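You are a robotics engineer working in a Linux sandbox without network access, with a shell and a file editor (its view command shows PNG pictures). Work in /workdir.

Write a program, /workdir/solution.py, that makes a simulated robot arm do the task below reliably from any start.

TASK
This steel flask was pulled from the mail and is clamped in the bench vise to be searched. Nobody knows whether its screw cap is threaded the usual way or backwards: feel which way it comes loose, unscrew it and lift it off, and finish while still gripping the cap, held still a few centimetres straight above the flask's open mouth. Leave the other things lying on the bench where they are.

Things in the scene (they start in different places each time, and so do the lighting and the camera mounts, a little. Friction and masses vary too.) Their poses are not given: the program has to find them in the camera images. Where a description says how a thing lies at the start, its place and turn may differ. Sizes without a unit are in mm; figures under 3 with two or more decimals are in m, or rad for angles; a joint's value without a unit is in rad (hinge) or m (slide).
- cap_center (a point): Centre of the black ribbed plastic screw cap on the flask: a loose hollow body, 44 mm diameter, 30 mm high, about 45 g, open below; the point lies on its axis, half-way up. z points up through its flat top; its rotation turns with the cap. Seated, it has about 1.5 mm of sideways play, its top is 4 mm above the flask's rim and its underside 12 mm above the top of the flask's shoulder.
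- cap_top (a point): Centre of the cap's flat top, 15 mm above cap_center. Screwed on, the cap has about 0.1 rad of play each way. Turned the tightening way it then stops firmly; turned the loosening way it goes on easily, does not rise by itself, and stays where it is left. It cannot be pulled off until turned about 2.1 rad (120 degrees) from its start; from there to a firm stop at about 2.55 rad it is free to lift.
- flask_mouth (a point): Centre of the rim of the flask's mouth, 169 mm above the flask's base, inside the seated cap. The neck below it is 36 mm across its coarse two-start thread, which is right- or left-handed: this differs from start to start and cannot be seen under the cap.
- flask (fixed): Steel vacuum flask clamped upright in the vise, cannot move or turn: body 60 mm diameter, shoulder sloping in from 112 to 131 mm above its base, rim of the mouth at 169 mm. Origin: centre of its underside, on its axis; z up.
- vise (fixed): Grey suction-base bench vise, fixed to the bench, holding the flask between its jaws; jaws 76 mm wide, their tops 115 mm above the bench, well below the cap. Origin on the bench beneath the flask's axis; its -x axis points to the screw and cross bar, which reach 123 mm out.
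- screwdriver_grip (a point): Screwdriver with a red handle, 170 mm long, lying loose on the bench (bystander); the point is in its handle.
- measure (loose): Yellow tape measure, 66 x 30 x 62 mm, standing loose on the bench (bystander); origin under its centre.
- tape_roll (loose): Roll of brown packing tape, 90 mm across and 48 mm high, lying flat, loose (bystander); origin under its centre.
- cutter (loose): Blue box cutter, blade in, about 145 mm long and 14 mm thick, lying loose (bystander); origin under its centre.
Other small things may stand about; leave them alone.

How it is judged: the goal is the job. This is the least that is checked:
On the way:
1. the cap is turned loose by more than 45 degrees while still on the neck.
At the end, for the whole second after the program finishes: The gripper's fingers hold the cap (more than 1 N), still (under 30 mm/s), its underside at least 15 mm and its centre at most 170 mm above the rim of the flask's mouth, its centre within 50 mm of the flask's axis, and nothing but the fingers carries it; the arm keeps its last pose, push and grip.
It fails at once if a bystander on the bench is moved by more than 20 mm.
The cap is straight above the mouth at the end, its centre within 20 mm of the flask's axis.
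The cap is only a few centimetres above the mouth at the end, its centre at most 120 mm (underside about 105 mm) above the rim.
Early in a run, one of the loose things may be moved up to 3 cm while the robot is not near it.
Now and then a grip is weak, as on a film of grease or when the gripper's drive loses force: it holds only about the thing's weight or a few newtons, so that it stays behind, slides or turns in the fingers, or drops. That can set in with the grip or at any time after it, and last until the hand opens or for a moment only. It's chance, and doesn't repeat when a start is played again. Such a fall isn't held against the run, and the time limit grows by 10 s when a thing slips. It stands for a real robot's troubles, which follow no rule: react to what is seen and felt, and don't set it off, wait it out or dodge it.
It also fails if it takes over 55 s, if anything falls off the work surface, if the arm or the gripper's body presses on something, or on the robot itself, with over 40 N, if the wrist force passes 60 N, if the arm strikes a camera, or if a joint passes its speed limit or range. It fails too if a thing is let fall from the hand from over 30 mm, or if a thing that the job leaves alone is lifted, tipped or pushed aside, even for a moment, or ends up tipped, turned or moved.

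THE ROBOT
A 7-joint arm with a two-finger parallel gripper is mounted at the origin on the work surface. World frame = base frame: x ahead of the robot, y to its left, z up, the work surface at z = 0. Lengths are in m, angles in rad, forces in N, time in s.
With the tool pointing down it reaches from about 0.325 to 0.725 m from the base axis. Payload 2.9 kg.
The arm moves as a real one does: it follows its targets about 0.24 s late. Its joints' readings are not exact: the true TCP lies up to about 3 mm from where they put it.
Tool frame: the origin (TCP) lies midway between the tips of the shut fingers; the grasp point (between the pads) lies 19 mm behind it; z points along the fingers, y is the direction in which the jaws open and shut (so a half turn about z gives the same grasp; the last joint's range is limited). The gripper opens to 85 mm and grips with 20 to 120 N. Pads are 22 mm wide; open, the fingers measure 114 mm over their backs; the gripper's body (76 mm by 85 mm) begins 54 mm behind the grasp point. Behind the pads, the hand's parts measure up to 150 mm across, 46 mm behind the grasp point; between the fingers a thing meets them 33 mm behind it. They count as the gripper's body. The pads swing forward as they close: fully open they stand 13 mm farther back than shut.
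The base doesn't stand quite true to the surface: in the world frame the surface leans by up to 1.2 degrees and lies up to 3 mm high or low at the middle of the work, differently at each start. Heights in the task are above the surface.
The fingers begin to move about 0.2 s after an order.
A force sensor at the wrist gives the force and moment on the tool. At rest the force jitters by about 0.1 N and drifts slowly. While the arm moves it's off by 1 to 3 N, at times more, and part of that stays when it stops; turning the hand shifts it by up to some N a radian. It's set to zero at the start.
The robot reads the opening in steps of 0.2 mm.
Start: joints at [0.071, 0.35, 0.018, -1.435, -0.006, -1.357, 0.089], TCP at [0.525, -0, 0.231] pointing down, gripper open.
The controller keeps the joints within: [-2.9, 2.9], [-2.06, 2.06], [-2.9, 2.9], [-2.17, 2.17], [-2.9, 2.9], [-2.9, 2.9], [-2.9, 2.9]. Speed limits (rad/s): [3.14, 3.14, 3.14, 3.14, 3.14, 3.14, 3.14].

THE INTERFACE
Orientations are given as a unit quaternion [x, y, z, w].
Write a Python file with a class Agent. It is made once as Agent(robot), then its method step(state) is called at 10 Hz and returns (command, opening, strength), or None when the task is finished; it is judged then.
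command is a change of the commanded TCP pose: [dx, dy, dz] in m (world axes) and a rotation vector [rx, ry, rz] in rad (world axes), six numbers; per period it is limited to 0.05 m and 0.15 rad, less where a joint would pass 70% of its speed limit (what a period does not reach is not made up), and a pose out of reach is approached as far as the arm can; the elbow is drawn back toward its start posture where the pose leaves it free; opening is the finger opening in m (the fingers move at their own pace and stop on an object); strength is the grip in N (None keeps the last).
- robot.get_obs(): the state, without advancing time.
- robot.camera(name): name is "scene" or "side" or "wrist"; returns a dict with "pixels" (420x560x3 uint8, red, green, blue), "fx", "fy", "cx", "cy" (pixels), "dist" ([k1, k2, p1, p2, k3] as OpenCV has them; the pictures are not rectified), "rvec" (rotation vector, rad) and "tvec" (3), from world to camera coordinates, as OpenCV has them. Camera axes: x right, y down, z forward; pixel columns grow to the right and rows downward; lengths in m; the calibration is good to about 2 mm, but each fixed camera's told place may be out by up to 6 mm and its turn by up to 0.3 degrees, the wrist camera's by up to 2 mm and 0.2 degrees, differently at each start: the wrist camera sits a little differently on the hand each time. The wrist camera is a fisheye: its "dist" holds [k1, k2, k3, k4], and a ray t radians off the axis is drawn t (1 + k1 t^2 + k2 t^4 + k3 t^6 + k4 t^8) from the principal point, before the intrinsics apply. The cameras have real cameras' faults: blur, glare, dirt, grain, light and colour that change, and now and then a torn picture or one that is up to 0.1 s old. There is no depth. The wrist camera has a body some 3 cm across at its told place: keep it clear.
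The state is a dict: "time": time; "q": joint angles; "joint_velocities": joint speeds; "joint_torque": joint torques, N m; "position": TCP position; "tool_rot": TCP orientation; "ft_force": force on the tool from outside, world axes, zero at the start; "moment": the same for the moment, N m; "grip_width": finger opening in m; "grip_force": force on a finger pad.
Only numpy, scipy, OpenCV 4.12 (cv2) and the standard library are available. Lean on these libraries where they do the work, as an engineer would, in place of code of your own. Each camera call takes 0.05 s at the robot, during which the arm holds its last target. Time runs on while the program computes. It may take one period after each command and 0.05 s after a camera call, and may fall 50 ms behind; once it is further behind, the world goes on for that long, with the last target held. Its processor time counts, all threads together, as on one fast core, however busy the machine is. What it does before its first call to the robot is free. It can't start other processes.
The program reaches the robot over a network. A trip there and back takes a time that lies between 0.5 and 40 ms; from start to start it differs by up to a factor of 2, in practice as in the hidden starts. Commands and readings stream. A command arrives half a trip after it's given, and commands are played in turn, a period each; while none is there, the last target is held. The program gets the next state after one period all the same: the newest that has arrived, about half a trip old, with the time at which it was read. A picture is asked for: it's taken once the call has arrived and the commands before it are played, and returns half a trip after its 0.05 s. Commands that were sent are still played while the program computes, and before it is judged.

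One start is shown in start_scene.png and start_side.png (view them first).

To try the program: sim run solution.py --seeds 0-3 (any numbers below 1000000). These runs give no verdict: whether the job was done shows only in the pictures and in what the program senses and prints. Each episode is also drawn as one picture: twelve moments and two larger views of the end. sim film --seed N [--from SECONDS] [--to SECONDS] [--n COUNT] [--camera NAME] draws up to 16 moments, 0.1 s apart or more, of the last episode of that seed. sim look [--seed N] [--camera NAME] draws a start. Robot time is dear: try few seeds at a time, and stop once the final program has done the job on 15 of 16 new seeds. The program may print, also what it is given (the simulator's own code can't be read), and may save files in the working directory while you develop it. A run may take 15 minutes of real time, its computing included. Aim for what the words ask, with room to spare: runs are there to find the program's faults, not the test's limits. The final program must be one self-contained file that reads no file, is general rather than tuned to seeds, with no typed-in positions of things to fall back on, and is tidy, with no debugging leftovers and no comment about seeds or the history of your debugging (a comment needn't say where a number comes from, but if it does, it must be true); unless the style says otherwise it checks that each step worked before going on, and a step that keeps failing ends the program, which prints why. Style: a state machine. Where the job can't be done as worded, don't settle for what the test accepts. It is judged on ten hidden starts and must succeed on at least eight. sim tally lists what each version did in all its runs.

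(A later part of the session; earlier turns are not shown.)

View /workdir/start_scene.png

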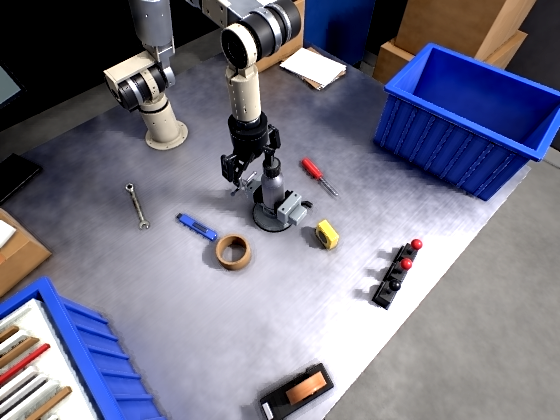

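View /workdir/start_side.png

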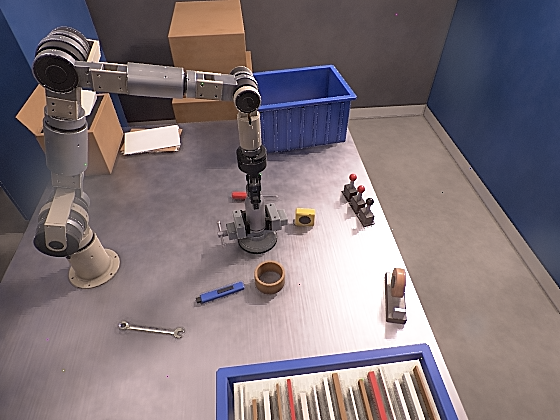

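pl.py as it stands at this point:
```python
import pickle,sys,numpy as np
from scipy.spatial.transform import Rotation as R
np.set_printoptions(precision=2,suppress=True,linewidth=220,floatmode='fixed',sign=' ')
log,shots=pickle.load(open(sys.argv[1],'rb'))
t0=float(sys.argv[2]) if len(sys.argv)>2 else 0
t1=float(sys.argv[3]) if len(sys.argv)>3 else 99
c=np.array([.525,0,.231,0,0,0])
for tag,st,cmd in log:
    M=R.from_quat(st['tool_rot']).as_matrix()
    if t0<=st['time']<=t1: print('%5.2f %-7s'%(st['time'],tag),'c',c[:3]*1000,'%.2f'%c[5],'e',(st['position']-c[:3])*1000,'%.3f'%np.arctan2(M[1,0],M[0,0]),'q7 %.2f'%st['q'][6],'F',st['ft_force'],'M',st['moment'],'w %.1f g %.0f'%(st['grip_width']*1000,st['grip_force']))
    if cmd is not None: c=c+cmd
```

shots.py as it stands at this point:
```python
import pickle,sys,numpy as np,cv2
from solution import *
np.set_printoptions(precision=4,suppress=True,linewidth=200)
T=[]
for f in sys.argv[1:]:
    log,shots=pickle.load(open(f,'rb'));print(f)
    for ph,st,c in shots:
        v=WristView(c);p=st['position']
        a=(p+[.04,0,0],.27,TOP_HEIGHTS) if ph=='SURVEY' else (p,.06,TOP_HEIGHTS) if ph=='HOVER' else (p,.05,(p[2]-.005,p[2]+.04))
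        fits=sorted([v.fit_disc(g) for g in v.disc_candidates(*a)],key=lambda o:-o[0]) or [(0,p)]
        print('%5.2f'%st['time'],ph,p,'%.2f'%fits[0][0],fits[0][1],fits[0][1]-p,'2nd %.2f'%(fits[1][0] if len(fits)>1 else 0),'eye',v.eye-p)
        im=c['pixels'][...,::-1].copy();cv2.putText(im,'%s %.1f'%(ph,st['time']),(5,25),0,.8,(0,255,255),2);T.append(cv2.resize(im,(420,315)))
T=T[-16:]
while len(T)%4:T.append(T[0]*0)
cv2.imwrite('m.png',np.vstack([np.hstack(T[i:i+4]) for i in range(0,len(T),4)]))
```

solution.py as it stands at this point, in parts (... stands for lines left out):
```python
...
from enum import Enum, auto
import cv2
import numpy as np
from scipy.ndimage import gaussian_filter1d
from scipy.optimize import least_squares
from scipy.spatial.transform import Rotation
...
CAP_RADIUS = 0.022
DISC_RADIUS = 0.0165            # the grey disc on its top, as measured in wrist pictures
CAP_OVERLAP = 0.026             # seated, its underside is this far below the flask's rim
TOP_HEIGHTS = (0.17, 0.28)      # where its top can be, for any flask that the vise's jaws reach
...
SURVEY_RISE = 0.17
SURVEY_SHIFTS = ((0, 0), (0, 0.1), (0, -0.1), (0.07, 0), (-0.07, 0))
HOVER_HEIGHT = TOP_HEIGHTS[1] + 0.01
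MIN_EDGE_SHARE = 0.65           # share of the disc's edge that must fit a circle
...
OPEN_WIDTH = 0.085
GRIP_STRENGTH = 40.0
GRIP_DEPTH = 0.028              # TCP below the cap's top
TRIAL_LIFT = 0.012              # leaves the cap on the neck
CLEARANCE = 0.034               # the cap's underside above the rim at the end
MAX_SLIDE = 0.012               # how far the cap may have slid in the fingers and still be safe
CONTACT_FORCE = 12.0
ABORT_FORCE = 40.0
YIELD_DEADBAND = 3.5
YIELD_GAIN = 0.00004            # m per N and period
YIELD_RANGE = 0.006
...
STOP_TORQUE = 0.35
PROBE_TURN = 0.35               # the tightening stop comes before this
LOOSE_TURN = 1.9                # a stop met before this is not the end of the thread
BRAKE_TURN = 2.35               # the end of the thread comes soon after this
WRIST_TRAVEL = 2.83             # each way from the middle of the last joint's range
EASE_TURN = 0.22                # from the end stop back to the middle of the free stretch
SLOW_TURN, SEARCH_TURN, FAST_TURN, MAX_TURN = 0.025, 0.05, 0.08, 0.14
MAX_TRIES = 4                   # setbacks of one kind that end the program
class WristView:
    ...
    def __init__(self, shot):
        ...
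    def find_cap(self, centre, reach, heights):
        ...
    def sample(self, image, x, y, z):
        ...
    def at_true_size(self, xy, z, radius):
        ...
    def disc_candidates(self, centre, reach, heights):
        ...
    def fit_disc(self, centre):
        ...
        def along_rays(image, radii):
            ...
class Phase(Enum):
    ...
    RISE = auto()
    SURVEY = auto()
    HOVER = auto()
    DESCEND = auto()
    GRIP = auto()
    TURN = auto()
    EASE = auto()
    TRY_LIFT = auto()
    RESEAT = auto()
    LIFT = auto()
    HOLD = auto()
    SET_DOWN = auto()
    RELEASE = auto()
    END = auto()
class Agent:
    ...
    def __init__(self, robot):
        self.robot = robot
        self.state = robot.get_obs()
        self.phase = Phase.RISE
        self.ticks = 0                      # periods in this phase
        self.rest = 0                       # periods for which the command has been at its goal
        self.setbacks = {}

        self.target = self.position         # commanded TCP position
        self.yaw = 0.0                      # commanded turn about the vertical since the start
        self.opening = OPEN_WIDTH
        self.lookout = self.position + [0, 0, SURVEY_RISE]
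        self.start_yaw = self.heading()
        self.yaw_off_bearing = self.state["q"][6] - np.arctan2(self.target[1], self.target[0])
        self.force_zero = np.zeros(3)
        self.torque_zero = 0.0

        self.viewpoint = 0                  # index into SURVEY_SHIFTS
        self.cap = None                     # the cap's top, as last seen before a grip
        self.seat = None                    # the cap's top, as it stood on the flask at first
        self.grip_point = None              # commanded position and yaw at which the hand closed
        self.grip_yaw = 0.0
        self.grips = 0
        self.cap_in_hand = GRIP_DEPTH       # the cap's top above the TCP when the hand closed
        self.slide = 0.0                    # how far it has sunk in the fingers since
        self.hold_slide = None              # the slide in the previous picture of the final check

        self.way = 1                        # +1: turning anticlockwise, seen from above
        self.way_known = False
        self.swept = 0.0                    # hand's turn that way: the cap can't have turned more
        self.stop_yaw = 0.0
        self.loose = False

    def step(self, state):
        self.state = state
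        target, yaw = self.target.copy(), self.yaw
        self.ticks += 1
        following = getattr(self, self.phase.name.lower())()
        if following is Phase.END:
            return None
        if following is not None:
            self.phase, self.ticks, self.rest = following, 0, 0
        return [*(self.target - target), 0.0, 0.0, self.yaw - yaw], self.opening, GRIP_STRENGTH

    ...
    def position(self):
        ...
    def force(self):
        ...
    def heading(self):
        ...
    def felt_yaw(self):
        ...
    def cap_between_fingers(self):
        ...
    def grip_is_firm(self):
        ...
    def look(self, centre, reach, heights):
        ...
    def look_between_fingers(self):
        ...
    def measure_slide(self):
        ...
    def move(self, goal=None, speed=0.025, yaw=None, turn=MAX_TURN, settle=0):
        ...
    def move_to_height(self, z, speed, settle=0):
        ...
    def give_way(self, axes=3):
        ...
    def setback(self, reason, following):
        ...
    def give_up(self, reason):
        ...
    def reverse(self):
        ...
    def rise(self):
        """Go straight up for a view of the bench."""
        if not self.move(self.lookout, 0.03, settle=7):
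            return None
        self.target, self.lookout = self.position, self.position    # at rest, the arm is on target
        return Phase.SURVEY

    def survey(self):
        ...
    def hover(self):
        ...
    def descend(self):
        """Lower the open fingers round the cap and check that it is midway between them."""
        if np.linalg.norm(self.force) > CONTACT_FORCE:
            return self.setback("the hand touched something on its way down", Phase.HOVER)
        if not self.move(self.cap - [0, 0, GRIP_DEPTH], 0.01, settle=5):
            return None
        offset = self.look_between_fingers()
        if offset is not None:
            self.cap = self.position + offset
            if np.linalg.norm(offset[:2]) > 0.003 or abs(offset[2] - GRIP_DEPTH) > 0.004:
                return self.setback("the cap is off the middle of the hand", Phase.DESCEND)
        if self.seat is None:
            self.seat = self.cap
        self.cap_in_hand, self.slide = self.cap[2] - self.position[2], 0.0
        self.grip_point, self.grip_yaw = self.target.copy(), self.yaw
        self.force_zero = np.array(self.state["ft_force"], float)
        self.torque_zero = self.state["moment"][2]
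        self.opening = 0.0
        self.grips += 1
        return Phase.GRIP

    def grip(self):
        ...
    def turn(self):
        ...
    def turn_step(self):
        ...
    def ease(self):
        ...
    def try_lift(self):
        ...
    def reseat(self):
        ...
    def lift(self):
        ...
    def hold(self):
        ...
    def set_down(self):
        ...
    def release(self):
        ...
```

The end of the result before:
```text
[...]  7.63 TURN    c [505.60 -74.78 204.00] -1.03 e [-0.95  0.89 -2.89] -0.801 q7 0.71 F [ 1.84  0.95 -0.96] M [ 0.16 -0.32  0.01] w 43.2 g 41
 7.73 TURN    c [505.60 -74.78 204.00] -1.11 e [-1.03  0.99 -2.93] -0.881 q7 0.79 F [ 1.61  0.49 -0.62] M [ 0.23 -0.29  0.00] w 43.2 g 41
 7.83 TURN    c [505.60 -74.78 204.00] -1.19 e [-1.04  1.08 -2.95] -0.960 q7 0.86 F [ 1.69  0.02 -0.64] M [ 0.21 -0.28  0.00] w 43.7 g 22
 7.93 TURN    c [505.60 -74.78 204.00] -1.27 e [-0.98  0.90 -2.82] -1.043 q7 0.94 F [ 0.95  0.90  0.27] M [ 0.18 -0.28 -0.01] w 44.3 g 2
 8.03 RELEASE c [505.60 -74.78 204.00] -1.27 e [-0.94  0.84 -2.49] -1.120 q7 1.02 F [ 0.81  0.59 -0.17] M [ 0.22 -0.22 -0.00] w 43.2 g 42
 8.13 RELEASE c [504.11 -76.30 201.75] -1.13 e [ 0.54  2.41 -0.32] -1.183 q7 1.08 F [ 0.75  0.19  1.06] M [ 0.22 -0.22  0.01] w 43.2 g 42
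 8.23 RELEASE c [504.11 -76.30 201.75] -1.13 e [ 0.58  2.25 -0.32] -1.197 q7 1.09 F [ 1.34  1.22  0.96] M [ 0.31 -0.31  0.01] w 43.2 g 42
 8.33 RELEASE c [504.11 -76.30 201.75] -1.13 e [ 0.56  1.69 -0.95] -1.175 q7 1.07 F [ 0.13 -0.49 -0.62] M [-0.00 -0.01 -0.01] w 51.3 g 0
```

```bash
cd /workdir; python3 - <<'E'
s=open('solution.py').read()
s=s.replace("""        self.yaw = 0.0                      # commanded turn about the vertical since the start
""","""        self.sent = self.position           # the same, as of the last command
        self.yaw = 0.0                      # commanded turn about the vertical since the start
""")
s=s.replace("target, yaw = self.target.copy(), self.yaw\n        self.ticks","self.sent, yaw = self.target.copy(), self.yaw\n        self.ticks")
s=s.replace("*(self.target - target)","*(self.target - self.sent)")
s=s.replace("""        self.target, self.lookout = self.position, self.position    # at rest, the arm is on target
""","""        # At the start the arm sagged; now it has settled where it is commanded.
        self.target, self.sent, self.lookout = self.position, self.position, self.position
""")
s=s.replace("0.01, settle=5)","0.01, settle=6)")
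open('solution.py','w').write(s)
E
cat solution.py wrap.txt > dev.py; sim run dev.py --seeds 0-2;  sim run dev.py --seeds 5-7; python3 pl.py data/r1444714.pkl 9.5 | awk 'NR%3==0'
```

```text
seed 0: ran (15.26 s, 0.09 s of it while the program computed)
  peaks (forces smoothed over 0.04 s; joint_speed as a share of its limit): {'wrist_N': 17.87, 'joint_speed': 0.27}
  printed:
    13.9 s: the cap came loose clockwise and is held 35 mm above the rim
    RISE@0.0 SURVEY@1.3 HOVER@1.6 DESCEND@2.8 GRIP@4.4 TURN@5.2 EASE@10.7 TRY_LIFT@11.4 LIFT@12.3 HOLD@13.6
    /workdir/data/r1452887.pkl seat [ 0.5705 -0.0652  0.236 ] slide -0.0005 maxMz 1.17 q7 2.61 shots 6 dxy [-0.0004 -0.0002]
seed 1: ran (15.36 s, 0.08 s of it while the program computed)
  peaks (forces smoothed over 0.04 s; joint_speed as a share of its limit): {'wrist_N': 13.91, 'joint_speed': 0.25}
  printed:
    14.0 s: the cap came loose clockwise and is held 35 mm above the rim
    RISE@0.0 SURVEY@1.3 HOVER@1.6 DESCEND@2.9 GRIP@4.5 TURN@5.3 EASE@10.9 TRY_LIFT@11.6 LIFT@12.4 HOLD@13.7
    /workdir/data/r1452872.pkl seat [0.5596 0.1302 0.235 ] slide -0.0012 maxMz 0.83 q7 2.53 shots 6 dxy [ 0.0001 -0.0001]
seed 2: ran (14.84 s, 0.07 s of it while the program computed)
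  peaks (forces smoothed over 0.04 s; joint_speed as a share of its limit): {'wrist_N': 19.81, 'joint_speed': 0.25}
  printed:
    13.5 s: the cap came loose clockwise and is held 35 mm above the rim
    RISE@0.0 SURVEY@1.3 HOVER@1.6 DESCEND@2.7 GRIP@4.3 TURN@5.1 EASE@10.4 TRY_LIFT@11.1 LIFT@11.9 HOLD@13.2
    /workdir/data/r1452779.pkl seat [ 0.5279 -0.0575  0.2315] slide -0.0001 maxMz 0.89 q7 2.60 shots 6 dxy [ 0.0002 -0.0004]
seed 0 drawn, picture: /workdir/pics/film_17_0.png
seed 1 drawn, picture: /workdir/pics/film_17_1.png
seed 2 drawn, picture: /workdir/pics/film_17_2.png
3 run
seed 5: ran (15.27 s, 0.11 s of it while the program computed)
  peaks (forces smoothed over 0.04 s; joint_speed as a share of its limit): {'wrist_N': 12.17, 'joint_speed': 0.25}
  printed:
    13.9 s: the cap came loose anticlockwise and is held 35 mm above the rim
    RISE@0.0 SURVEY@1.3 HOVER@1.6 DESCEND@3.1 GRIP@4.6 TURN@5.4 EASE@10.7 TRY_LIFT@11.4 LIFT@12.3 HOLD@13.6
    /workdir/data/r1456590.pkl seat [0.5482 0.1585 0.234 ] slide -0.0011 maxMz 0.70 q7 2.57 shots 6 dxy [-0.0017 -0.0007]
seed 6: ran (15.19 s, 0.09 s of it while the program computed)
  peaks (forces smoothed over 0.04 s; joint_speed as a share of its limit): {'wrist_N': 13.12, 'joint_speed': 0.25}
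  printed:
    13.8 s: the cap came loose anticlockwise and is held 36 mm above the rim
    RISE@0.0 SURVEY@1.3 HOVER@1.6 DESCEND@2.8 GRIP@4.4 TURN@5.2 EASE@10.8 TRY_LIFT@11.5 LIFT@12.3 HOLD@13.5
    /workdir/data/r1456713.pkl seat [0.5716 0.0699 0.2364] slide -0.0029 maxMz 0.39 q7 2.64 shots 6 dxy [0.0007 0.0001]
seed 7: ran (21.22 s, 0.1 s of it while the program computed)
  peaks (forces smoothed over 0.04 s; joint_speed as a share of its limit): {'wrist_N': 10.07, 'joint_speed': 0.26}
  printed:
    6.6 s: the grip gave way while turning; trying again
    19.8 s: the cap came loose clockwise and is held 35 mm above the rim
    RISE@0.0 SURVEY@1.3 HOVER@1.6 DESCEND@3.0 GRIP@4.5 TURN@5.3 RELEASE@6.7 HOVER@7.3 DESCEND@8.4 GRIP@10.0 TURN@10.8 EASE@16.7 TRY_LIFT@17.4 LIFT@18.3 HOLD@19.6
    /workdir/data/r1458811.pkl seat [0.5668 0.1106 0.2361] slide -0.0004 maxMz 1.68 q7 2.38 shots 8 dxy [-0.001 -0.001]
seed 5 drawn, picture: /workdir/pics/film_20_5.png
seed 6 drawn, picture: /workdir/pics/film_20_6.png
seed 7 drawn, picture: /workdir/pics/film_20_7.png
3 run
 9.82 GRIP    c [ 605.77    6.44  207.19] 0.10 e [-0.04 -0.01 -0.93] 0.101 q7 0.01 F [ 0.14 -0.25  0.18] M [-0.01 -0.00  0.00] w 85.0 g 0
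10.12 GRIP    c [ 605.77    6.44  207.19] 0.10 e [-0.05 -0.03 -0.93] 0.101 q7 0.01 F [ 0.12 -0.12  0.20] M [-0.01 -0.00  0.01] w 47.2 g 0
10.43 GRIP    c [ 605.77    6.44  207.19] 0.10 e [ 0.39  0.08 -0.73] 0.101 q7 0.01 F [ 0.00  0.01  0.61] M [ 0.01  0.02 -0.00] w 43.2 g 41
10.72 TURN    c [ 605.77    6.44  207.19] 0.15 e [ 0.35  0.05  0.07] 0.107 q7 0.01 F [-0.08 -0.41 -1.49] M [-0.04 -0.01 -0.01] w 43.2 g 41
11.03 TURN    c [ 605.77    6.44  207.19] 0.23 e [-0.09  1.02 -0.11] 0.158 q7 -0.04 F [ 0.21 -0.60 -1.36] M [-0.14  0.01 -0.01] w 43.2 g 41
11.32 TURN    c [ 605.77    6.44  207.19] 0.30 e [ 0.06 -0.02 -0.07] 0.234 q7 -0.11 F [ 0.30 -1.29 -3.41] M [-0.23 -0.05 -0.03] w 43.2 g 41
11.62 TURN    c [ 605.77    6.44  207.13] 0.28 e [ 0.12 -0.26 -0.02] 0.301 q7 -0.18 F [ 0.57 -1.01 -4.38] M [-0.15 -0.06 -0.83] w 43.2 g 41
11.93 TURN    c [ 605.77    6.44  206.97] 0.21 e [ 0.10 -0.31  0.19] 0.278 q7 -0.16 F [ 2.22 -0.42 -6.33] M [-0.04 -0.37 -0.13] w 43.2 g 42
12.22 TURN    c [ 605.80    6.44  206.49] 0.13 e [-1.04  0.04  0.99] 0.202 q7 -0.09 F [  5.40  -0.74 -14.17] M [-0.13 -0.84  0.01] w 43.2 g 42
12.53 TURN    c [ 605.87    6.44  205.45] 0.06 e [-0.96  0.31  2.02] 0.127 q7 -0.02 F [ 0.29 -0.10 -7.24] M [ 0.05  0.05  0.02] w 43.2 g 43
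12.82 TURN    c [ 605.87    6.44  205.23] -0.02 e [-0.82 -0.29  2.17] 0.048 q7 0.06 F [ 0.02  0.01 -0.73] M [-0.00  0.01  0.00] w 43.2 g 44
13.12 TURN    c [ 605.87    6.44  205.23] -0.09 e [-0.23 -0.34  1.23] -0.028 q7 0.13 F [-0.22 -0.10  1.34] M [-0.01  0.06 -0.00] w 43.2 g 44
13.43 TURN    c [ 605.87    6.44  205.25] -0.17 e [ 0.29 -0.51  1.18] -0.104 q7 0.20 F [ 0.06  0.33  4.99] M [-0.04  0.07 -0.00] w 43.2 g 44
13.72 TURN    c [ 605.87    6.44  205.42] -0.24 e [ 0.46 -0.57  1.00] -0.179 q7 0.27 F [-0.06 -0.21  5.28] M [-0.07  0.03  0.01] w 43.2 g 44
14.03 TURN    c [ 605.87    6.44  205.58] -0.37 e [ 0.58 -0.55  0.85] -0.260 q7 0.35 F [-0.33 -0.11  5.33] M [-0.10  0.02  0.01] w 43.2 g 44
14.32 TURN    c [ 605.87    6.44  205.72] -0.52 e [ 0.80 -0.51  0.72] -0.391 q7 0.48 F [-0.16 -0.28  4.36] M [-0.10  0.01  0.00] w 43.2 g 44
14.62 TURN    c [ 605.87    6.44  205.83] -0.67 e [ 1.05 -0.48  0.63] -0.539 q7 0.62 F [ 0.05  0.17  4.84] M [-0.10  0.01  0.00] w 43.2 g 44
14.93 TURN    c [ 605.87    6.44  205.88] -0.82 e [ 1.28 -0.46  0.60] -0.688 q7 0.76 F [ 0.34 -0.03  3.87] M [-0.11  0.00  0.01] w 43.2 g 44
15.22 TURN    c [ 605.87    6.44  205.88] -0.97 e [ 1.49 -0.47  0.62] -0.838 q7 0.91 F [ 0.27 -0.16  3.93] M [-0.10  0.00 -0.00] w 43.2 g 44
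15.53 TURN    c [ 605.87    6.44  205.91] -1.12 e [ 1.68 -0.49  0.60] -0.988 q7 1.05 F [ 0.01 -0.23  4.08] M [-0.11  0.01  0.01] w 43.2 g 44
15.82 TURN    c [ 605.87    6.44  205.94] -1.27 e [ 1.66 -0.48  0.58] -1.138 q7 1.20 F [-0.02  0.23  3.65] M [-0.10 -0.01  0.01] w 43.2 g 44
16.12 TURN    c [ 605.87    6.44  205.95] -1.42 e [ 1.64 -0.49  0.59] -1.288 q7 1.34 F [ 0.45  0.23  3.52] M [-0.09 -0.00 -0.00] w 43.2 g 44
16.43 TURN    c [ 605.87    6.44  205.95] -1.57 e [ 1.63 -0.51  0.60] -1.438 q7 1.49 F [ 0.29  0.40  4.10] M [-0.09  0.00  0.00] w 43.2 g 44
16.73 TURN    c [ 605.87    6.44  205.97] -1.72 e [ 1.63 -0.52  0.59] -1.588 q7 1.64 F [ 0.47  0.28  3.49] M [-0.10  0.00 -0.00] w 43.2 g 44
17.02 TURN    c [ 605.87    6.44  206.01] -1.87 e [ 1.61 -0.54  0.55] -1.738 q7 1.78 F [ 1.29  0.55  4.19] M [-0.09  0.01  0.00] w 43.2 g 44
17.32 TURN    c [ 605.87    6.44  206.05] -2.02 e [ 1.59 -0.53  0.53] -1.888 q7 1.93 F [ 0.89  1.03  4.46] M [-0.09  0.01  0.00] w 43.2 g 44
17.62 TURN    c [ 605.87    6.44  206.07] -2.17 e [ 1.56 -0.53  0.52] -2.038 q7 2.08 F [ 0.60  0.13  3.85] M [-0.09  0.00  0.00] w 43.2 g 44
17.93 TURN    c [ 605.87    6.44  206.09] -2.32 e [ 1.55 -0.53  0.50] -2.188 q7 2.23 F [ 0.63  1.01  3.78] M [-0.09  0.01  0.01] w 43.2 g 44
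18.23 TURN    c [ 605.87    6.44  206.12] -2.47 e [ 1.49 -0.47  0.47] -2.338 q7 2.38 F [ 1.15  0.64  3.59] M [-0.01  0.02  0.01] w 43.2 g 44
18.52 EASE    c [ 605.87    6.44  206.14] -2.43 e [ 1.32  0.10  0.45] -2.463 q7 2.50 F [ 0.21 -0.50  3.03] M [-0.21  0.11  1.61] w 43.2 g 44
18.82 EASE    c [ 605.87    6.37  206.46] -2.21 e [ 2.45  0.91 -0.00] -2.376 q7 2.43 F [-2.77  0.50 10.52] M [-0.10  0.74 -0.03] w 43.2 g 45
19.12 EASE    c [ 605.87    6.37  207.32] -2.21 e [ 2.22  1.21 -0.85] -2.249 q7 2.31 F [-2.30  0.94  9.75] M [-0.07  0.62 -0.03] w 43.2 g 45
19.43 TRY_LIFT c [ 605.87    6.37  211.56] -2.21 e [ 2.22  1.25 -5.03] -2.233 q7 2.30 F [-4.05  0.58  6.54] M [-0.13  0.88 -0.04] w 43.2 g 45
19.73 TRY_LIFT c [ 605.85    6.37  217.56] -2.21 e [ 0.97  1.54 -7.45] -2.216 q7 2.30 F [ 0.19  0.95 -0.62] M [ 0.04 -0.01 -0.01] w 43.2 g 44
20.02 TRY_LIFT c [ 605.85    6.37  219.19] -2.21 e [-0.45  0.27 -3.22] -2.210 q7 2.29 F [ 1.72  1.13 -0.77] M [ 0.03 -0.15 -0.01] w 43.2 g 44
20.41 LIFT    c [ 605.85    6.37  231.19] -2.21 e [ -0.27   0.04 -10.92] -2.208 q7 2.30 F [ 0.99  1.20 -0.70] M [ 0.04 -0.02 -0.01] w 43.2 g 44
20.71 LIFT    c [ 605.85    6.37  249.19] -2.21 e [  0.06   0.02 -14.82] -2.208 q7 2.30 F [ 0.27  0.74 -0.25] M [ 0.04 -0.01 -0.00] w 43.2 g 44
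21.01 LIFT    c [ 605.85    6.37  265.60] -2.21 e [  0.09   0.02 -13.68] -2.208 q7 2.30 F [ 0.21  1.15 -0.55] M [ 0.04 -0.01 -0.00] w 43.2 g 44
21.31 LIFT    c [ 605.85    6.37  265.60] -2.21 e [ 0.05  0.00 -1.72] -2.208 q7 2.31 F [ 0.80  1.29 -0.25] M [ 0.04 -0.01 -0.01] w 43.2 g 44
21.69 HOLD    c [ 605.85    6.37  265.60] -2.21 e [-0.03  0.00  0.12] -2.208 q7 2.31 F [ 0.52  1.29 -0.36] M [ 0.04 -0.01 -0.01] w 43.2 g 44
```

View /workdir/pics/film_20_6.png

```bash
cd /workdir; python3 pl.py data/r1456713.pkl 4.2; python3 shots.py data/r1456713.pkl
```

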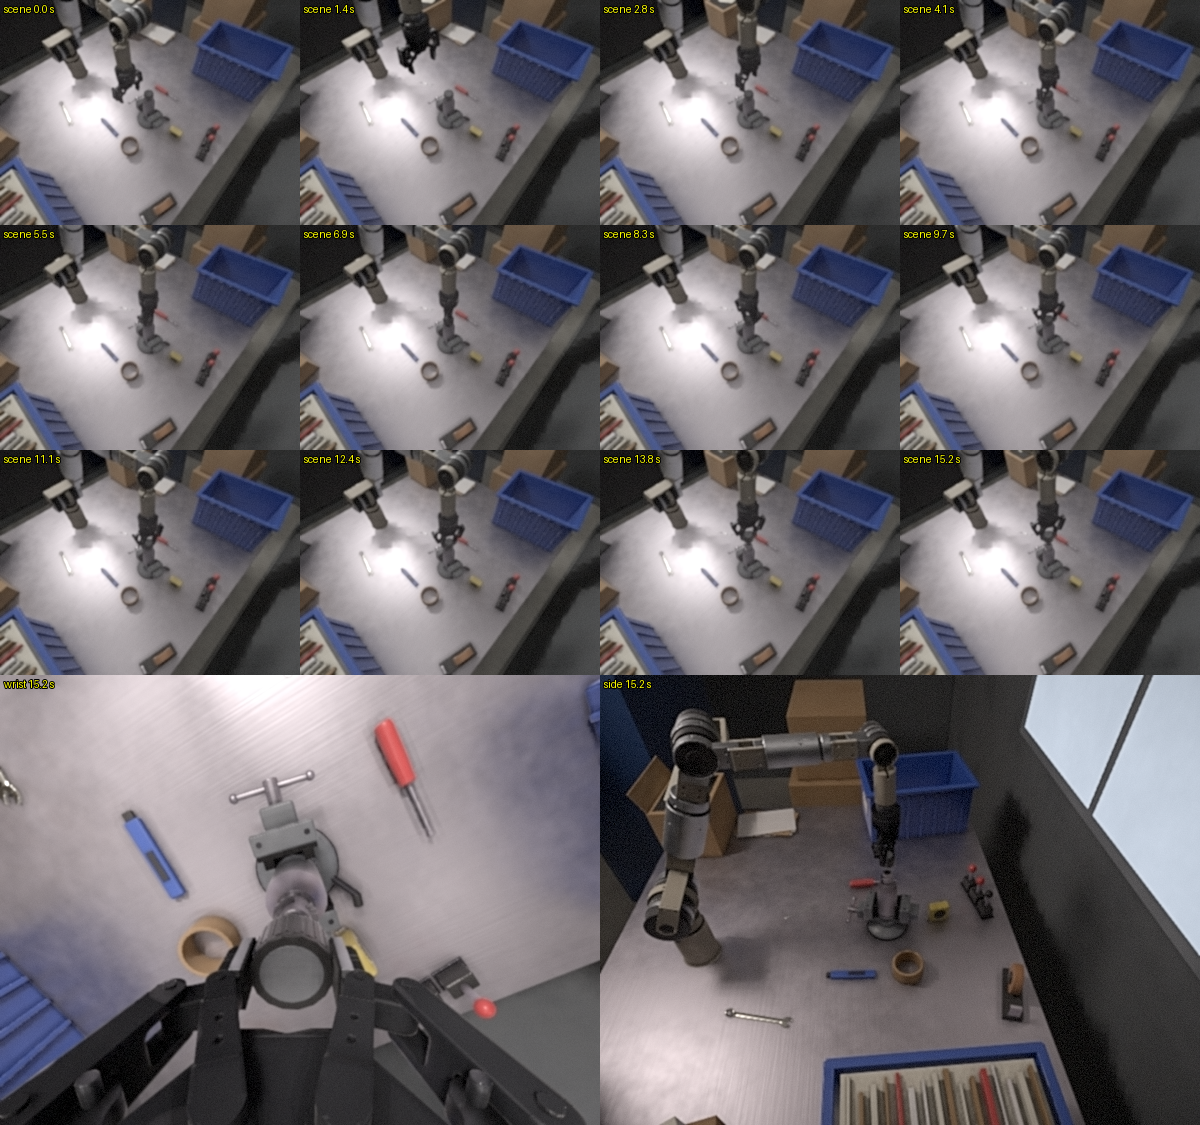

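```text
 4.24 DESCEND c [ 572.87   70.00  210.69] 0.21 e [ 0.06 -0.01  0.82] 0.205 q7 0.02 F [-0.07 -0.01  0.68] M [-0.01  0.01 -0.01] w 85.0 g 0
 4.42 GRIP    c [ 572.87   70.00  210.69] 0.21 e [ 0.02 -0.00  0.44] 0.205 q7 0.02 F [-0.26  0.01  0.74] M [-0.01  0.01 -0.01] w 85.0 g 0
 4.53 GRIP    c [ 572.87   70.00  210.69] 0.21 e [ 0.01 -0.01  0.36] 0.205 q7 0.02 F [-0.22 -0.21  0.82] M [-0.02  0.02 -0.01] w 85.0 g 0
 4.62 GRIP    c [ 572.87   70.00  210.69] 0.21 e [-0.03 -0.02  0.29] 0.205 q7 0.02 F [-0.12 -0.14  0.74] M [-0.01  0.00 -0.01] w 77.2 g 0
 4.72 GRIP    c [ 572.87   70.00  210.69] 0.21 e [-0.09 -0.02  0.22] 0.205 q7 0.02 F [-0.25 -0.11  0.68] M [-0.01  0.02 -0.02] w 63.4 g 0
 4.83 GRIP    c [ 572.87   70.00  210.69] 0.21 e [-0.15 -0.03  0.15] 0.205 q7 0.02 F [-0.24 -0.07  0.69] M [-0.01  0.02 -0.01] w 48.5 g 0
 4.92 GRIP    c [ 572.87   70.00  210.69] 0.21 e [-0.31  0.11  0.35] 0.208 q7 0.02 F [ 0.01  0.49  6.25] M [ 0.15  0.03 -0.01] w 43.2 g 41
 5.03 GRIP    c [ 572.87   70.00  210.78] 0.21 e [-0.30  0.10  0.28] 0.208 q7 0.02 F [-0.68  0.68  5.12] M [ 0.17  0.09 -0.01] w 43.2 g 41
 5.12 GRIP    c [ 572.87   70.00  210.81] 0.21 e [-0.31  0.11  0.25] 0.208 q7 0.02 F [-0.17  0.31  3.94] M [ 0.12  0.01 -0.01] w 43.2 g 41
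 5.22 TURN    c [ 572.87   70.00  210.81] 0.21 e [-0.31  0.11  0.25] 0.207 q7 0.02 F [-0.31  0.44  3.83] M [ 0.14  0.01 -0.01] w 43.2 g 41
 5.33 TURN    c [ 572.87   70.00  210.81] 0.23 e [-0.30  0.11  0.22] 0.208 q7 0.02 F [-0.64  0.62  5.65] M [ 0.19  0.09 -0.01] w 43.2 g 41
 5.42 TURN    c [ 572.87   70.00  210.87] 0.26 e [-0.27  0.11  0.16] 0.211 q7 0.01 F [-0.20  0.67  6.05] M [ 0.19  0.02 -0.02] w 43.2 g 41
 5.53 TURN    c [ 572.87   70.00  210.95] 0.28 e [-0.25  0.10  0.09] 0.215 q7 0.01 F [-0.10  0.80  6.28] M [ 0.18  0.02 -0.02] w 43.2 g 41
 5.62 TURN    c [ 572.87   70.00  211.03] 0.31 e [-0.12  0.10 -0.00] 0.233 q7 -0.01 F [ 0.11  0.10  6.46] M [ 0.09 -0.01 -0.02] w 43.2 g 41
 5.72 TURN    c [ 572.87   70.00  211.12] 0.33 e [ 0.02  0.27 -0.12] 0.254 q7 -0.03 F [-0.15 -0.23  7.45] M [-0.02  0.03 -0.02] w 43.2 g 41
 5.83 TURN    c [ 572.87   70.00  211.25] 0.36 e [ 0.19  0.57 -0.28] 0.277 q7 -0.05 F [-0.61 -0.68  8.40] M [-0.04  0.04 -0.02] w 43.2 g 41
 5.92 TURN    c [ 572.87   70.00  211.42] 0.38 e [ 0.36  0.76 -0.45] 0.302 q7 -0.08 F [-0.34 -0.04  9.13] M [ 0.02  0.05 -0.02] w 43.2 g 41
 6.03 TURN    c [ 572.87   70.00  211.62] 0.41 e [ 0.54  0.93 -0.66] 0.327 q7 -0.10 F [-0.46 -0.53  9.35] M [ 0.05  0.06 -0.02] w 43.2 g 42
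 6.12 TURN    c [ 572.87   70.00  211.83] 0.43 e [ 0.72  1.08 -0.87] 0.352 q7 -0.12 F [-0.52 -0.07 10.23] M [ 0.08  0.08 -0.02] w 43.2 g 42
 6.22 TURN    c [ 572.87   70.00  212.07] 0.46 e [ 0.87  1.21 -1.12] 0.377 q7 -0.15 F [-0.57  0.17 10.99] M [ 0.11  0.07 -0.03] w 43.2 g 42
 6.33 TURN    c [ 572.87   70.00  212.34] 0.48 e [ 0.86  1.28 -1.40] 0.402 q7 -0.17 F [-0.40  0.56 10.93] M [ 0.14  0.09 -0.04] w 43.2 g 42
 6.42 TURN    c [ 572.87   70.00  212.61] 0.51 e [ 0.82  1.34 -1.68] 0.427 q7 -0.20 F [-0.49  0.80 11.50] M [ 0.15  0.10 -0.05] w 43.2 g 42
 6.53 TURN    c [ 572.87   70.00  212.90] 0.53 e [ 0.80  1.39 -1.98] 0.452 q7 -0.22 F [-1.11  0.31 11.77] M [ 0.16  0.16 -0.05] w 43.2 g 42
 6.62 TURN    c [ 572.87   70.00  213.21] 0.56 e [ 0.86  1.45 -2.30] 0.477 q7 -0.24 F [-2.81 -0.25 12.80] M [ 0.14  0.51 -0.05] w 43.2 g 42
 6.72 TURN    c [ 572.87   70.00  213.55] 0.64 e [ 0.84  1.52 -2.61] 0.502 q7 -0.27 F [-2.04  0.60 11.21] M [ 0.12  0.42 -0.05] w 43.2 g 42
 6.83 TURN    c [ 572.87   70.00  213.83] 0.72 e [ 0.80  1.62 -2.89] 0.538 q7 -0.30 F [-1.84  0.13 10.59] M [ 0.13  0.39 -0.05] w 43.2 g 42
 6.92 TURN    c [ 572.87   70.00  214.09] 0.80 e [ 0.76  1.68 -3.13] 0.593 q7 -0.35 F [-1.64  0.08  9.84] M [ 0.11  0.33 -0.05] w 43.2 g 42
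 7.03 TURN    c [ 572.87   70.00  214.31] 0.88 e [ 0.73  1.64 -3.33] 0.659 q7 -0.42 F [-2.04  0.38  8.64] M [ 0.09  0.28 -0.05] w 43.2 g 41
 7.12 TURN    c [ 572.87   70.00  214.49] 0.96 e [ 0.67  1.65 -3.50] 0.733 q7 -0.49 F [-1.69  0.33  8.35] M [ 0.09  0.26 -0.05] w 43.2 g 41
 7.22 TURN    c [ 572.87   70.00  214.66] 1.04 e [ 0.59  1.72 -3.65] 0.810 q7 -0.56 F [-1.53  0.29  6.68] M [ 0.11  0.24 -0.05] w 43.2 g 41
 7.33 TURN    c [ 572.87   70.00  214.76] 1.12 e [ 0.56  1.83 -3.74] 0.889 q7 -0.64 F [-1.40  0.57  6.97] M [ 0.12  0.21 -0.05] w 43.2 g 41
 7.42 TURN    c [ 572.87   70.00  214.87] 1.20 e [ 0.52  1.83 -3.84] 0.968 q7 -0.71 F [-1.22  0.81  6.48] M [ 0.10  0.18 -0.04] w 43.2 g 41
 7.53 TURN    c [ 572.87   70.00  214.96] 1.28 e [ 0.46  1.79 -3.92] 1.048 q7 -0.79 F [-1.66 -0.39  5.18] M [ 0.09  0.18 -0.05] w 43.2 g 41
 7.62 TURN    c [ 572.87   70.00  215.00] 1.36 e [ 0.38  1.82 -3.95] 1.128 q7 -0.87 F [-1.27  0.14  4.95] M [ 0.08  0.20 -0.05] w 43.2 g 41
 7.72 TURN    c [ 572.87   70.00  215.03] 1.44 e [ 0.33  1.91 -3.97] 1.208 q7 -0.94 F [-1.62  0.04  5.85] M [ 0.11  0.20 -0.05] w 43.2 g 41
 7.83 TURN    c [ 572.87   70.00  215.10] 1.52 e [ 0.30  1.95 -4.04] 1.288 q7 -1.02 F [-1.83  0.22  5.03] M [ 0.10  0.20 -0.05] w 43.2 g 41
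 7.92 TURN    c [ 572.87   70.00  215.13] 1.60 e [ 0.26  1.87 -4.06] 1.368 q7 -1.10 F [-1.53 -0.19  5.11] M [ 0.07  0.22 -0.06] w 43.2 g 41
 8.03 TURN    c [ 572.87   70.00  215.17] 1.68 e [ 0.18  1.86 -4.09] 1.448 q7 -1.18 F [-2.09 -0.20  4.62] M [ 0.08  0.26 -0.06] w 43.2 g 41
 8.12 TURN    c [ 572.87   70.00  215.19] 1.76 e [ 0.11  1.94 -4.11] 1.528 q7 -1.25 F [-2.47 -0.13  5.15] M [ 0.09  0.28 -0.07] w 43.2 g 41
 8.22 TURN    c [ 572.87   70.00  215.23] 1.84 e [ 0.07  2.01 -4.14] 1.608 q7 -1.33 F [-1.97  0.27  4.73] M [ 0.08  0.28 -0.06] w 43.2 g 41
 8.32 TURN    c [ 572.87   70.00  215.25] 1.92 e [ 0.05  1.90 -4.16] 1.688 q7 -1.41 F [-2.38 -0.33  5.20] M [ 0.06  0.29 -0.06] w 43.2 g 41
 8.43 TURN    c [ 572.87   70.00  215.29] 2.00 e [-0.01  1.86 -4.20] 1.768 q7 -1.49 F [-2.44  0.41  5.06] M [ 0.06  0.32 -0.05] w 43.2 g 41
 8.53 TURN    c [ 572.87   70.00  215.32] 2.08 e [-0.10  1.91 -4.24] 1.848 q7 -1.57 F [-2.95 -0.14  5.06] M [ 0.06  0.35 -0.06] w 43.2 g 41
 8.62 TURN    c [ 572.87   70.00  215.36] 2.16 e [-0.13  1.98 -4.27] 1.928 q7 -1.64 F [-2.83 -0.37  4.67] M [ 0.08  0.36 -0.05] w 43.2 g 41
 8.72 TURN    c [ 572.87   70.00  215.38] 2.24 e [-0.15  1.89 -4.28] 2.008 q7 -1.72 F [-2.78 -0.69  4.98] M [ 0.03  0.34 -0.06] w 43.2 g 41
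 8.82 TURN    c [ 572.87   70.00  215.41] 2.32 e [-0.20  1.81 -4.31] 2.088 q7 -1.80 F [-2.79 -0.63  4.55] M [ 0.02  0.38 -0.06] w 43.2 g 41
 8.93 TURN    c [ 572.87   70.00  215.42] 2.40 e [-0.28  1.83 -4.34] 2.168 q7 -1.88 F [-3.33 -0.58  4.57] M [ 0.03  0.42 -0.05] w 43.2 g 41
 9.03 TURN    c [ 572.87   70.00  215.44] 2.48 e [-0.33  1.89 -4.35] 2.248 q7 -1.96 F [-2.64 -0.38  4.93] M [ 0.03  0.43 -0.05] w 43.2 g 41
 9.12 TURN    c [ 572.87   70.00  215.47] 2.56 e [-0.33  1.84 -4.38] 2.328 q7 -2.03 F [-3.00 -0.50  4.58] M [ 0.00  0.41 -0.06] w 43.2 g 41
 9.22 TURN    c [ 572.87   70.00  215.49] 2.58 e [-0.33  1.71 -4.40] 2.407 q7 -2.11 F [-2.98 -1.99  4.65] M [-0.02  0.46 -0.06] w 43.2 g 41
 9.32 TURN    c [ 572.87   70.00  215.50] 2.61 e [-0.35  1.64 -4.42] 2.476 q7 -2.18 F [-2.70 -1.10  4.29] M [-0.01  0.50 -0.05] w 43.2 g 41
 9.43 TURN    c [ 572.87   70.00  215.51] 2.63 e [-0.41  1.66 -4.42] 2.527 q7 -2.23 F [-2.68 -1.10  4.14] M [ 0.01  0.43 -0.06] w 43.2 g 41
 9.53 TURN    c [ 572.87   70.00  215.51] 2.66 e [-0.42  1.66 -4.42] 2.566 q7 -2.27 F [-3.06 -0.94  4.12] M [ 0.02  0.44 -0.05] w 43.2 g 41
 9.62 TURN    c [ 572.87   70.00  215.51] 2.68 e [-0.43  1.41 -4.41] 2.598 q7 -2.30 F [-1.51 -0.62  3.82] M [ 0.09  0.14 -0.05] w 43.2 g 41
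 9.72 TURN    c [ 572.87   70.00  215.51] 2.71 e [-0.55  0.67 -4.41] 2.629 q7 -2.34 F [-1.22 -0.56  3.47] M [ 0.10  0.05 -0.04] w 43.2 g 41
 9.82 TURN    c [ 572.87   70.00  215.51] 2.73 e [-0.87 -0.25 -4.17] 2.657 q7 -2.37 F [-1.49 -1.10  0.20] M [ 0.05  0.10 -0.03] w 43.2 g 41
 9.93 TURN    c [ 572.87   70.00  215.51] 2.76 e [-1.06 -0.52 -3.23] 2.685 q7 -2.39 F [-2.01 -0.73  0.37] M [ 0.05  0.11 -0.02] w 43.2 g 41
10.03 TURN    c [ 572.87   70.00  215.51] 2.78 e [-1.21 -0.48 -2.53] 2.711 q7 -2.42 F [-0.94 -1.04 -0.01] M [ 0.04  0.02 -0.02] w 43.2 g 41
10.12 TURN    c [ 572.87   70.00  215.51] 2.81 e [-0.78 -0.25 -1.73] 2.737 q7 -2.45 F [-1.00 -0.90  0.44] M [ 0.06  0.06 -0.03] w 43.2 g 41
10.22 TURN    c [ 572.87   70.00  215.51] 2.83 e [-0.60  0.00 -0.90] 2.763 q7 -2.48 F [-1.48 -1.07  0.41] M [ 0.10  0.09 -0.04] w 43.2 g 41
10.32 TURN    c [ 572.87   70.00  215.51] 2.86 e [-0.48  0.25 -0.39] 2.788 q7 -2.50 F [-1.68 -0.52 -0.37] M [ 0.16  0.12 -0.04] w 43.2 g 41
10.43 TURN    c [ 572.87   70.00  215.51] 2.88 e [-0.42  0.35 -0.06] 2.812 q7 -2.53 F [-1.67 -0.39 -1.40] M [ 0.19  0.10 -0.11] w 43.2 g 41
10.53 TURN    c [ 572.87   70.00  215.51] 2.91 e [-0.39  0.39  0.07] 2.836 q7 -2.55 F [-1.01  0.24 -2.90] M [ 0.25  0.07 -0.26] w 43.2 g 41
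10.62 TURN    c [ 572.87   70.00  215.50] 2.93 e [-0.31  0.72  0.52] 2.863 q7 -2.58 F [-1.59  0.32 -1.27] M [ 0.34  0.14 -0.20] w 43.2 g 41
10.72 TURN    c [ 572.87   70.00  215.50] 2.96 e [-0.32  0.80  0.81] 2.886 q7 -2.60 F [-1.86  0.96 -2.00] M [ 0.47  0.15 -0.39] w 43.2 g 41
10.82 EASE    c [ 572.87   70.00  215.50] 2.88 e [-0.30  0.99  1.47] 2.915 q7 -2.63 F [-3.30  1.68  2.32] M [ 0.61  0.47 -0.10] w 43.2 g 42
10.93 EASE    c [ 572.87   70.00  215.50] 2.74 e [-0.31  0.92  1.73] 2.920 q7 -2.64 F [-2.80  1.92  1.54] M [ 0.60  0.35 -0.07] w 43.2 g 42
11.03 EASE    c [ 572.87   70.00  215.50] 2.66 e [-0.60 -0.54  2.29] 2.885 q7 -2.61 F [-4.64  0.58  1.50] M [ 0.35  0.67 -0.01] w 43.2 g 42
11.12 EASE    c [ 572.83   70.00  215.50] 2.66 e [-0.59 -0.51  3.28] 2.816 q7 -2.55 F [-3.57  0.36  0.63] M [ 0.33  0.50 -0.01] w 43.2 g 41
11.22 EASE    c [ 572.83   70.00  215.50] 2.66 e [-0.63 -0.51  3.52] 2.751 q7 -2.49 F [-3.43  0.32  0.14] M [ 0.31  0.52 -0.01] w 43.2 g 41
11.32 EASE    c [ 572.83   70.00  215.50] 2.66 e [-0.66 -0.54  3.58] 2.711 q7 -2.45 F [-3.92  0.39  0.32] M [ 0.30  0.57 -0.02] w 43.2 g 41
11.43 EASE    c [ 572.82   70.00  215.50] 2.66 e [-0.56 -0.44  3.01] 2.686 q7 -2.43 F [-4.63  0.41  0.99] M [ 0.30  0.67 -0.02] w 43.2 g 42
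11.53 TRY_LIFT c [ 572.77   70.00  215.50] 2.66 e [-0.48 -0.35  2.00] 2.674 q7 -2.42 F [-3.99  0.43  1.20] M [ 0.30  0.64 -0.03] w 43.2 g 42
11.62 TRY_LIFT c [ 572.76   70.00  217.50] 2.66 e [-0.45 -0.30 -0.76] 2.667 q7 -2.41 F [-3.96  0.20  0.95] M [ 0.29  0.64 -0.03] w 43.2 g 42
11.72 TRY_LIFT c [ 572.74   70.00  219.50] 2.66 e [-0.38 -0.27 -3.02] 2.664 q7 -2.41 F [-5.28 -0.09  0.68] M [ 0.23  0.88 -0.02] w 43.2 g 42
11.82 TRY_LIFT c [ 572.67   70.00  221.50] 2.66 e [-0.24 -0.09 -4.61] 2.662 q7 -2.41 F [-4.67 -0.02 -0.69] M [ 0.26  0.76 -0.03] w 43.2 g 41
11.93 TRY_LIFT c [ 572.63   70.00  222.69] 2.66 e [-0.12 -0.01 -4.29] 2.661 q7 -2.41 F [-4.88 -0.04 -0.67] M [ 0.26  0.81 -0.03] w 43.2 g 41
12.03 TRY_LIFT c [ 572.58   70.00  222.69] 2.66 e [-0.02 -0.01 -2.78] 2.659 q7 -2.41 F [-5.18  0.22 -0.74] M [ 0.26  0.81 -0.02] w 43.2 g 41
12.12 TRY_LIFT c [ 572.51   70.00  222.69] 2.66 e [ 0.11 -0.00 -1.56] 2.659 q7 -2.41 F [-5.05  0.05 -0.60] M [ 0.26  0.77 -0.03] w 43.2 g 41
12.31 LIFT    c [ 572.45   70.00  222.69] 2.66 e [ 0.31  0.08 -0.35] 2.659 q7 -2.41 F [-4.38  0.20 -0.45] M [ 0.28  0.66 -0.03] w 43.2 g 41
12.41 LIFT    c [ 572.42   70.00  228.69] 2.66 e [ 0.37  0.11 -6.05] 2.660 q7 -2.41 F [-4.09  0.26 -0.40] M [ 0.30  0.57 -0.03] w 43.2 g 41
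12.51 LIFT    c [ 572.40   70.00  234.69] 2.66 e [  0.44   0.16 -10.94] 2.660 q7 -2.42 F [-3.14  0.44 -0.71] M [ 0.32  0.44 -0.03] w 43.2 g 41
12.61 LIFT    c [ 572.40   70.00  240.69] 2.66 e [  0.37   0.03 -14.31] 2.659 q7 -2.42 F [-2.73 -0.30 -0.63] M [ 0.29  0.42 -0.03] w 43.2 g 41
12.71 LIFT    c [ 572.40   70.00  246.69] 2.66 e [  0.34  -0.08 -16.63] 2.659 q7 -2.42 F [-3.79  0.23 -0.55] M [ 0.27  0.40 -0.03] w 43.2 g 41
12.81 LIFT    c [ 572.39   70.00  252.69] 2.66 e [  0.83  -0.59 -17.91] 2.659 q7 -2.42 F [-1.45 -0.94 -0.08] M [-0.01  0.02 -0.03] w 43.2 g 41
12.91 LIFT    c [ 572.39   70.00  258.69] 2.66 e [  1.02  -1.69 -17.13] 2.657 q7 -2.42 F [-1.09 -1.76  0.11] M [-0.06  0.03 -0.02] w 43.2 g 41
13.01 LIFT    c [ 572.39   70.00  264.69] 2.66 e [  0.70  -1.00 -16.60] 2.658 q7 -2.42 F [-1.40 -1.83 -0.34] M [-0.05  0.04 -0.03] w 43.2 g 41
13.11 LIFT    c [ 572.39   70.00  270.57] 2.66 e [  0.45  -0.37 -16.11] 2.659 q7 -2.42 F [-1.02 -1.50  0.34] M [-0.05  0.04 -0.03] w 43.2 g 41
13.21 LIFT    c [ 572.39   70.00  270.57] 2.66 e [ 0.31 -0.03 -9.93] 2.660 q7 -2.42 F [-0.61 -1.04 -0.29] M [-0.04  0.03 -0.03] w 43.2 g 41
13.31 LIFT    c [ 572.39   70.00  270.57] 2.66 e [ 0.29 -0.25 -4.84] 2.659 q7 -2.42 F [-1.03 -2.17  0.04] M [-0.05  0.05 -0.03] w 43.2 g 41
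13.41 LIFT    c [ 572.39   70.00  270.57] 2.66 e [ 0.15 -0.13 -2.17] 2.659 q7 -2.42 F [-1.35 -1.57  0.12] M [-0.04  0.04 -0.03] w 43.2 g 41
13.51 HOLD    c [ 572.39   70.00  270.57] 2.66 e [ 0.03 -0.07 -0.91] 2.659 q7 -2.42 F [-1.14 -1.20 -0.12] M [-0.05  0.05 -0.03] w 43.2 g 41
13.69 HOLD    c [ 572.39   70.00  270.57] 2.66 e [-0.04 -0.03  0.14] 2.659 q7 -2.42 F [-1.13 -1.66  0.04] M [-0.05  0.04 -0.03] w 43.2 g 41
13.79 HOLD    c [ 572.39   70.00  270.57] 2.66 e [-0.05 -0.02  0.39] 2.660 q7 -2.42 F [-1.05 -1.72  0.17] M [-0.05  0.04 -0.04] w 43.2 g 41
data/r1456713.pkl
 1.28 SURVEY [0.5248 0.0002 0.4004] 1.00 [0.5735 0.0708 0.2383] [ 0.0487  0.0706 -0.1622] 2nd 0.44 eye [ 0.0762 -0.0046  0.1425]
 2.66 HOVER [0.5736 0.0696 0.2938] 1.00 [0.5726 0.0705 0.2373] [-0.001   0.0009 -0.0564] 2nd 0.42 eye [0.0752 0.0108 0.1427]
 4.24 DESCEND [0.5729 0.07   0.2115] 0.91 [0.5716 0.0699 0.2364] [-0.0013 -0.0001  0.0249] 2nd 0.42 eye [0.0754 0.011  0.1423]
12.12 TRY_LIFT [0.5726 0.07   0.2211] 1.00 [0.5723 0.0706 0.2483] [-0.0004  0.0006  0.0271] 2nd 0.53 eye [-0.0652  0.0393  0.142 ]
13.51 HOLD [0.5724 0.0699 0.2697] 1.00 [0.572  0.0706 0.2976] [-0.0004  0.0007  0.028 ] 2nd 0.37 eye [-0.0653  0.0394  0.1427]
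13.79 HOLD [0.5723 0.07   0.271 ] 1.00 [0.5719 0.0707 0.2988] [-0.0004  0.0007  0.0278] 2nd 0.43 eye [-0.0653  0.0393  0.1425]
```

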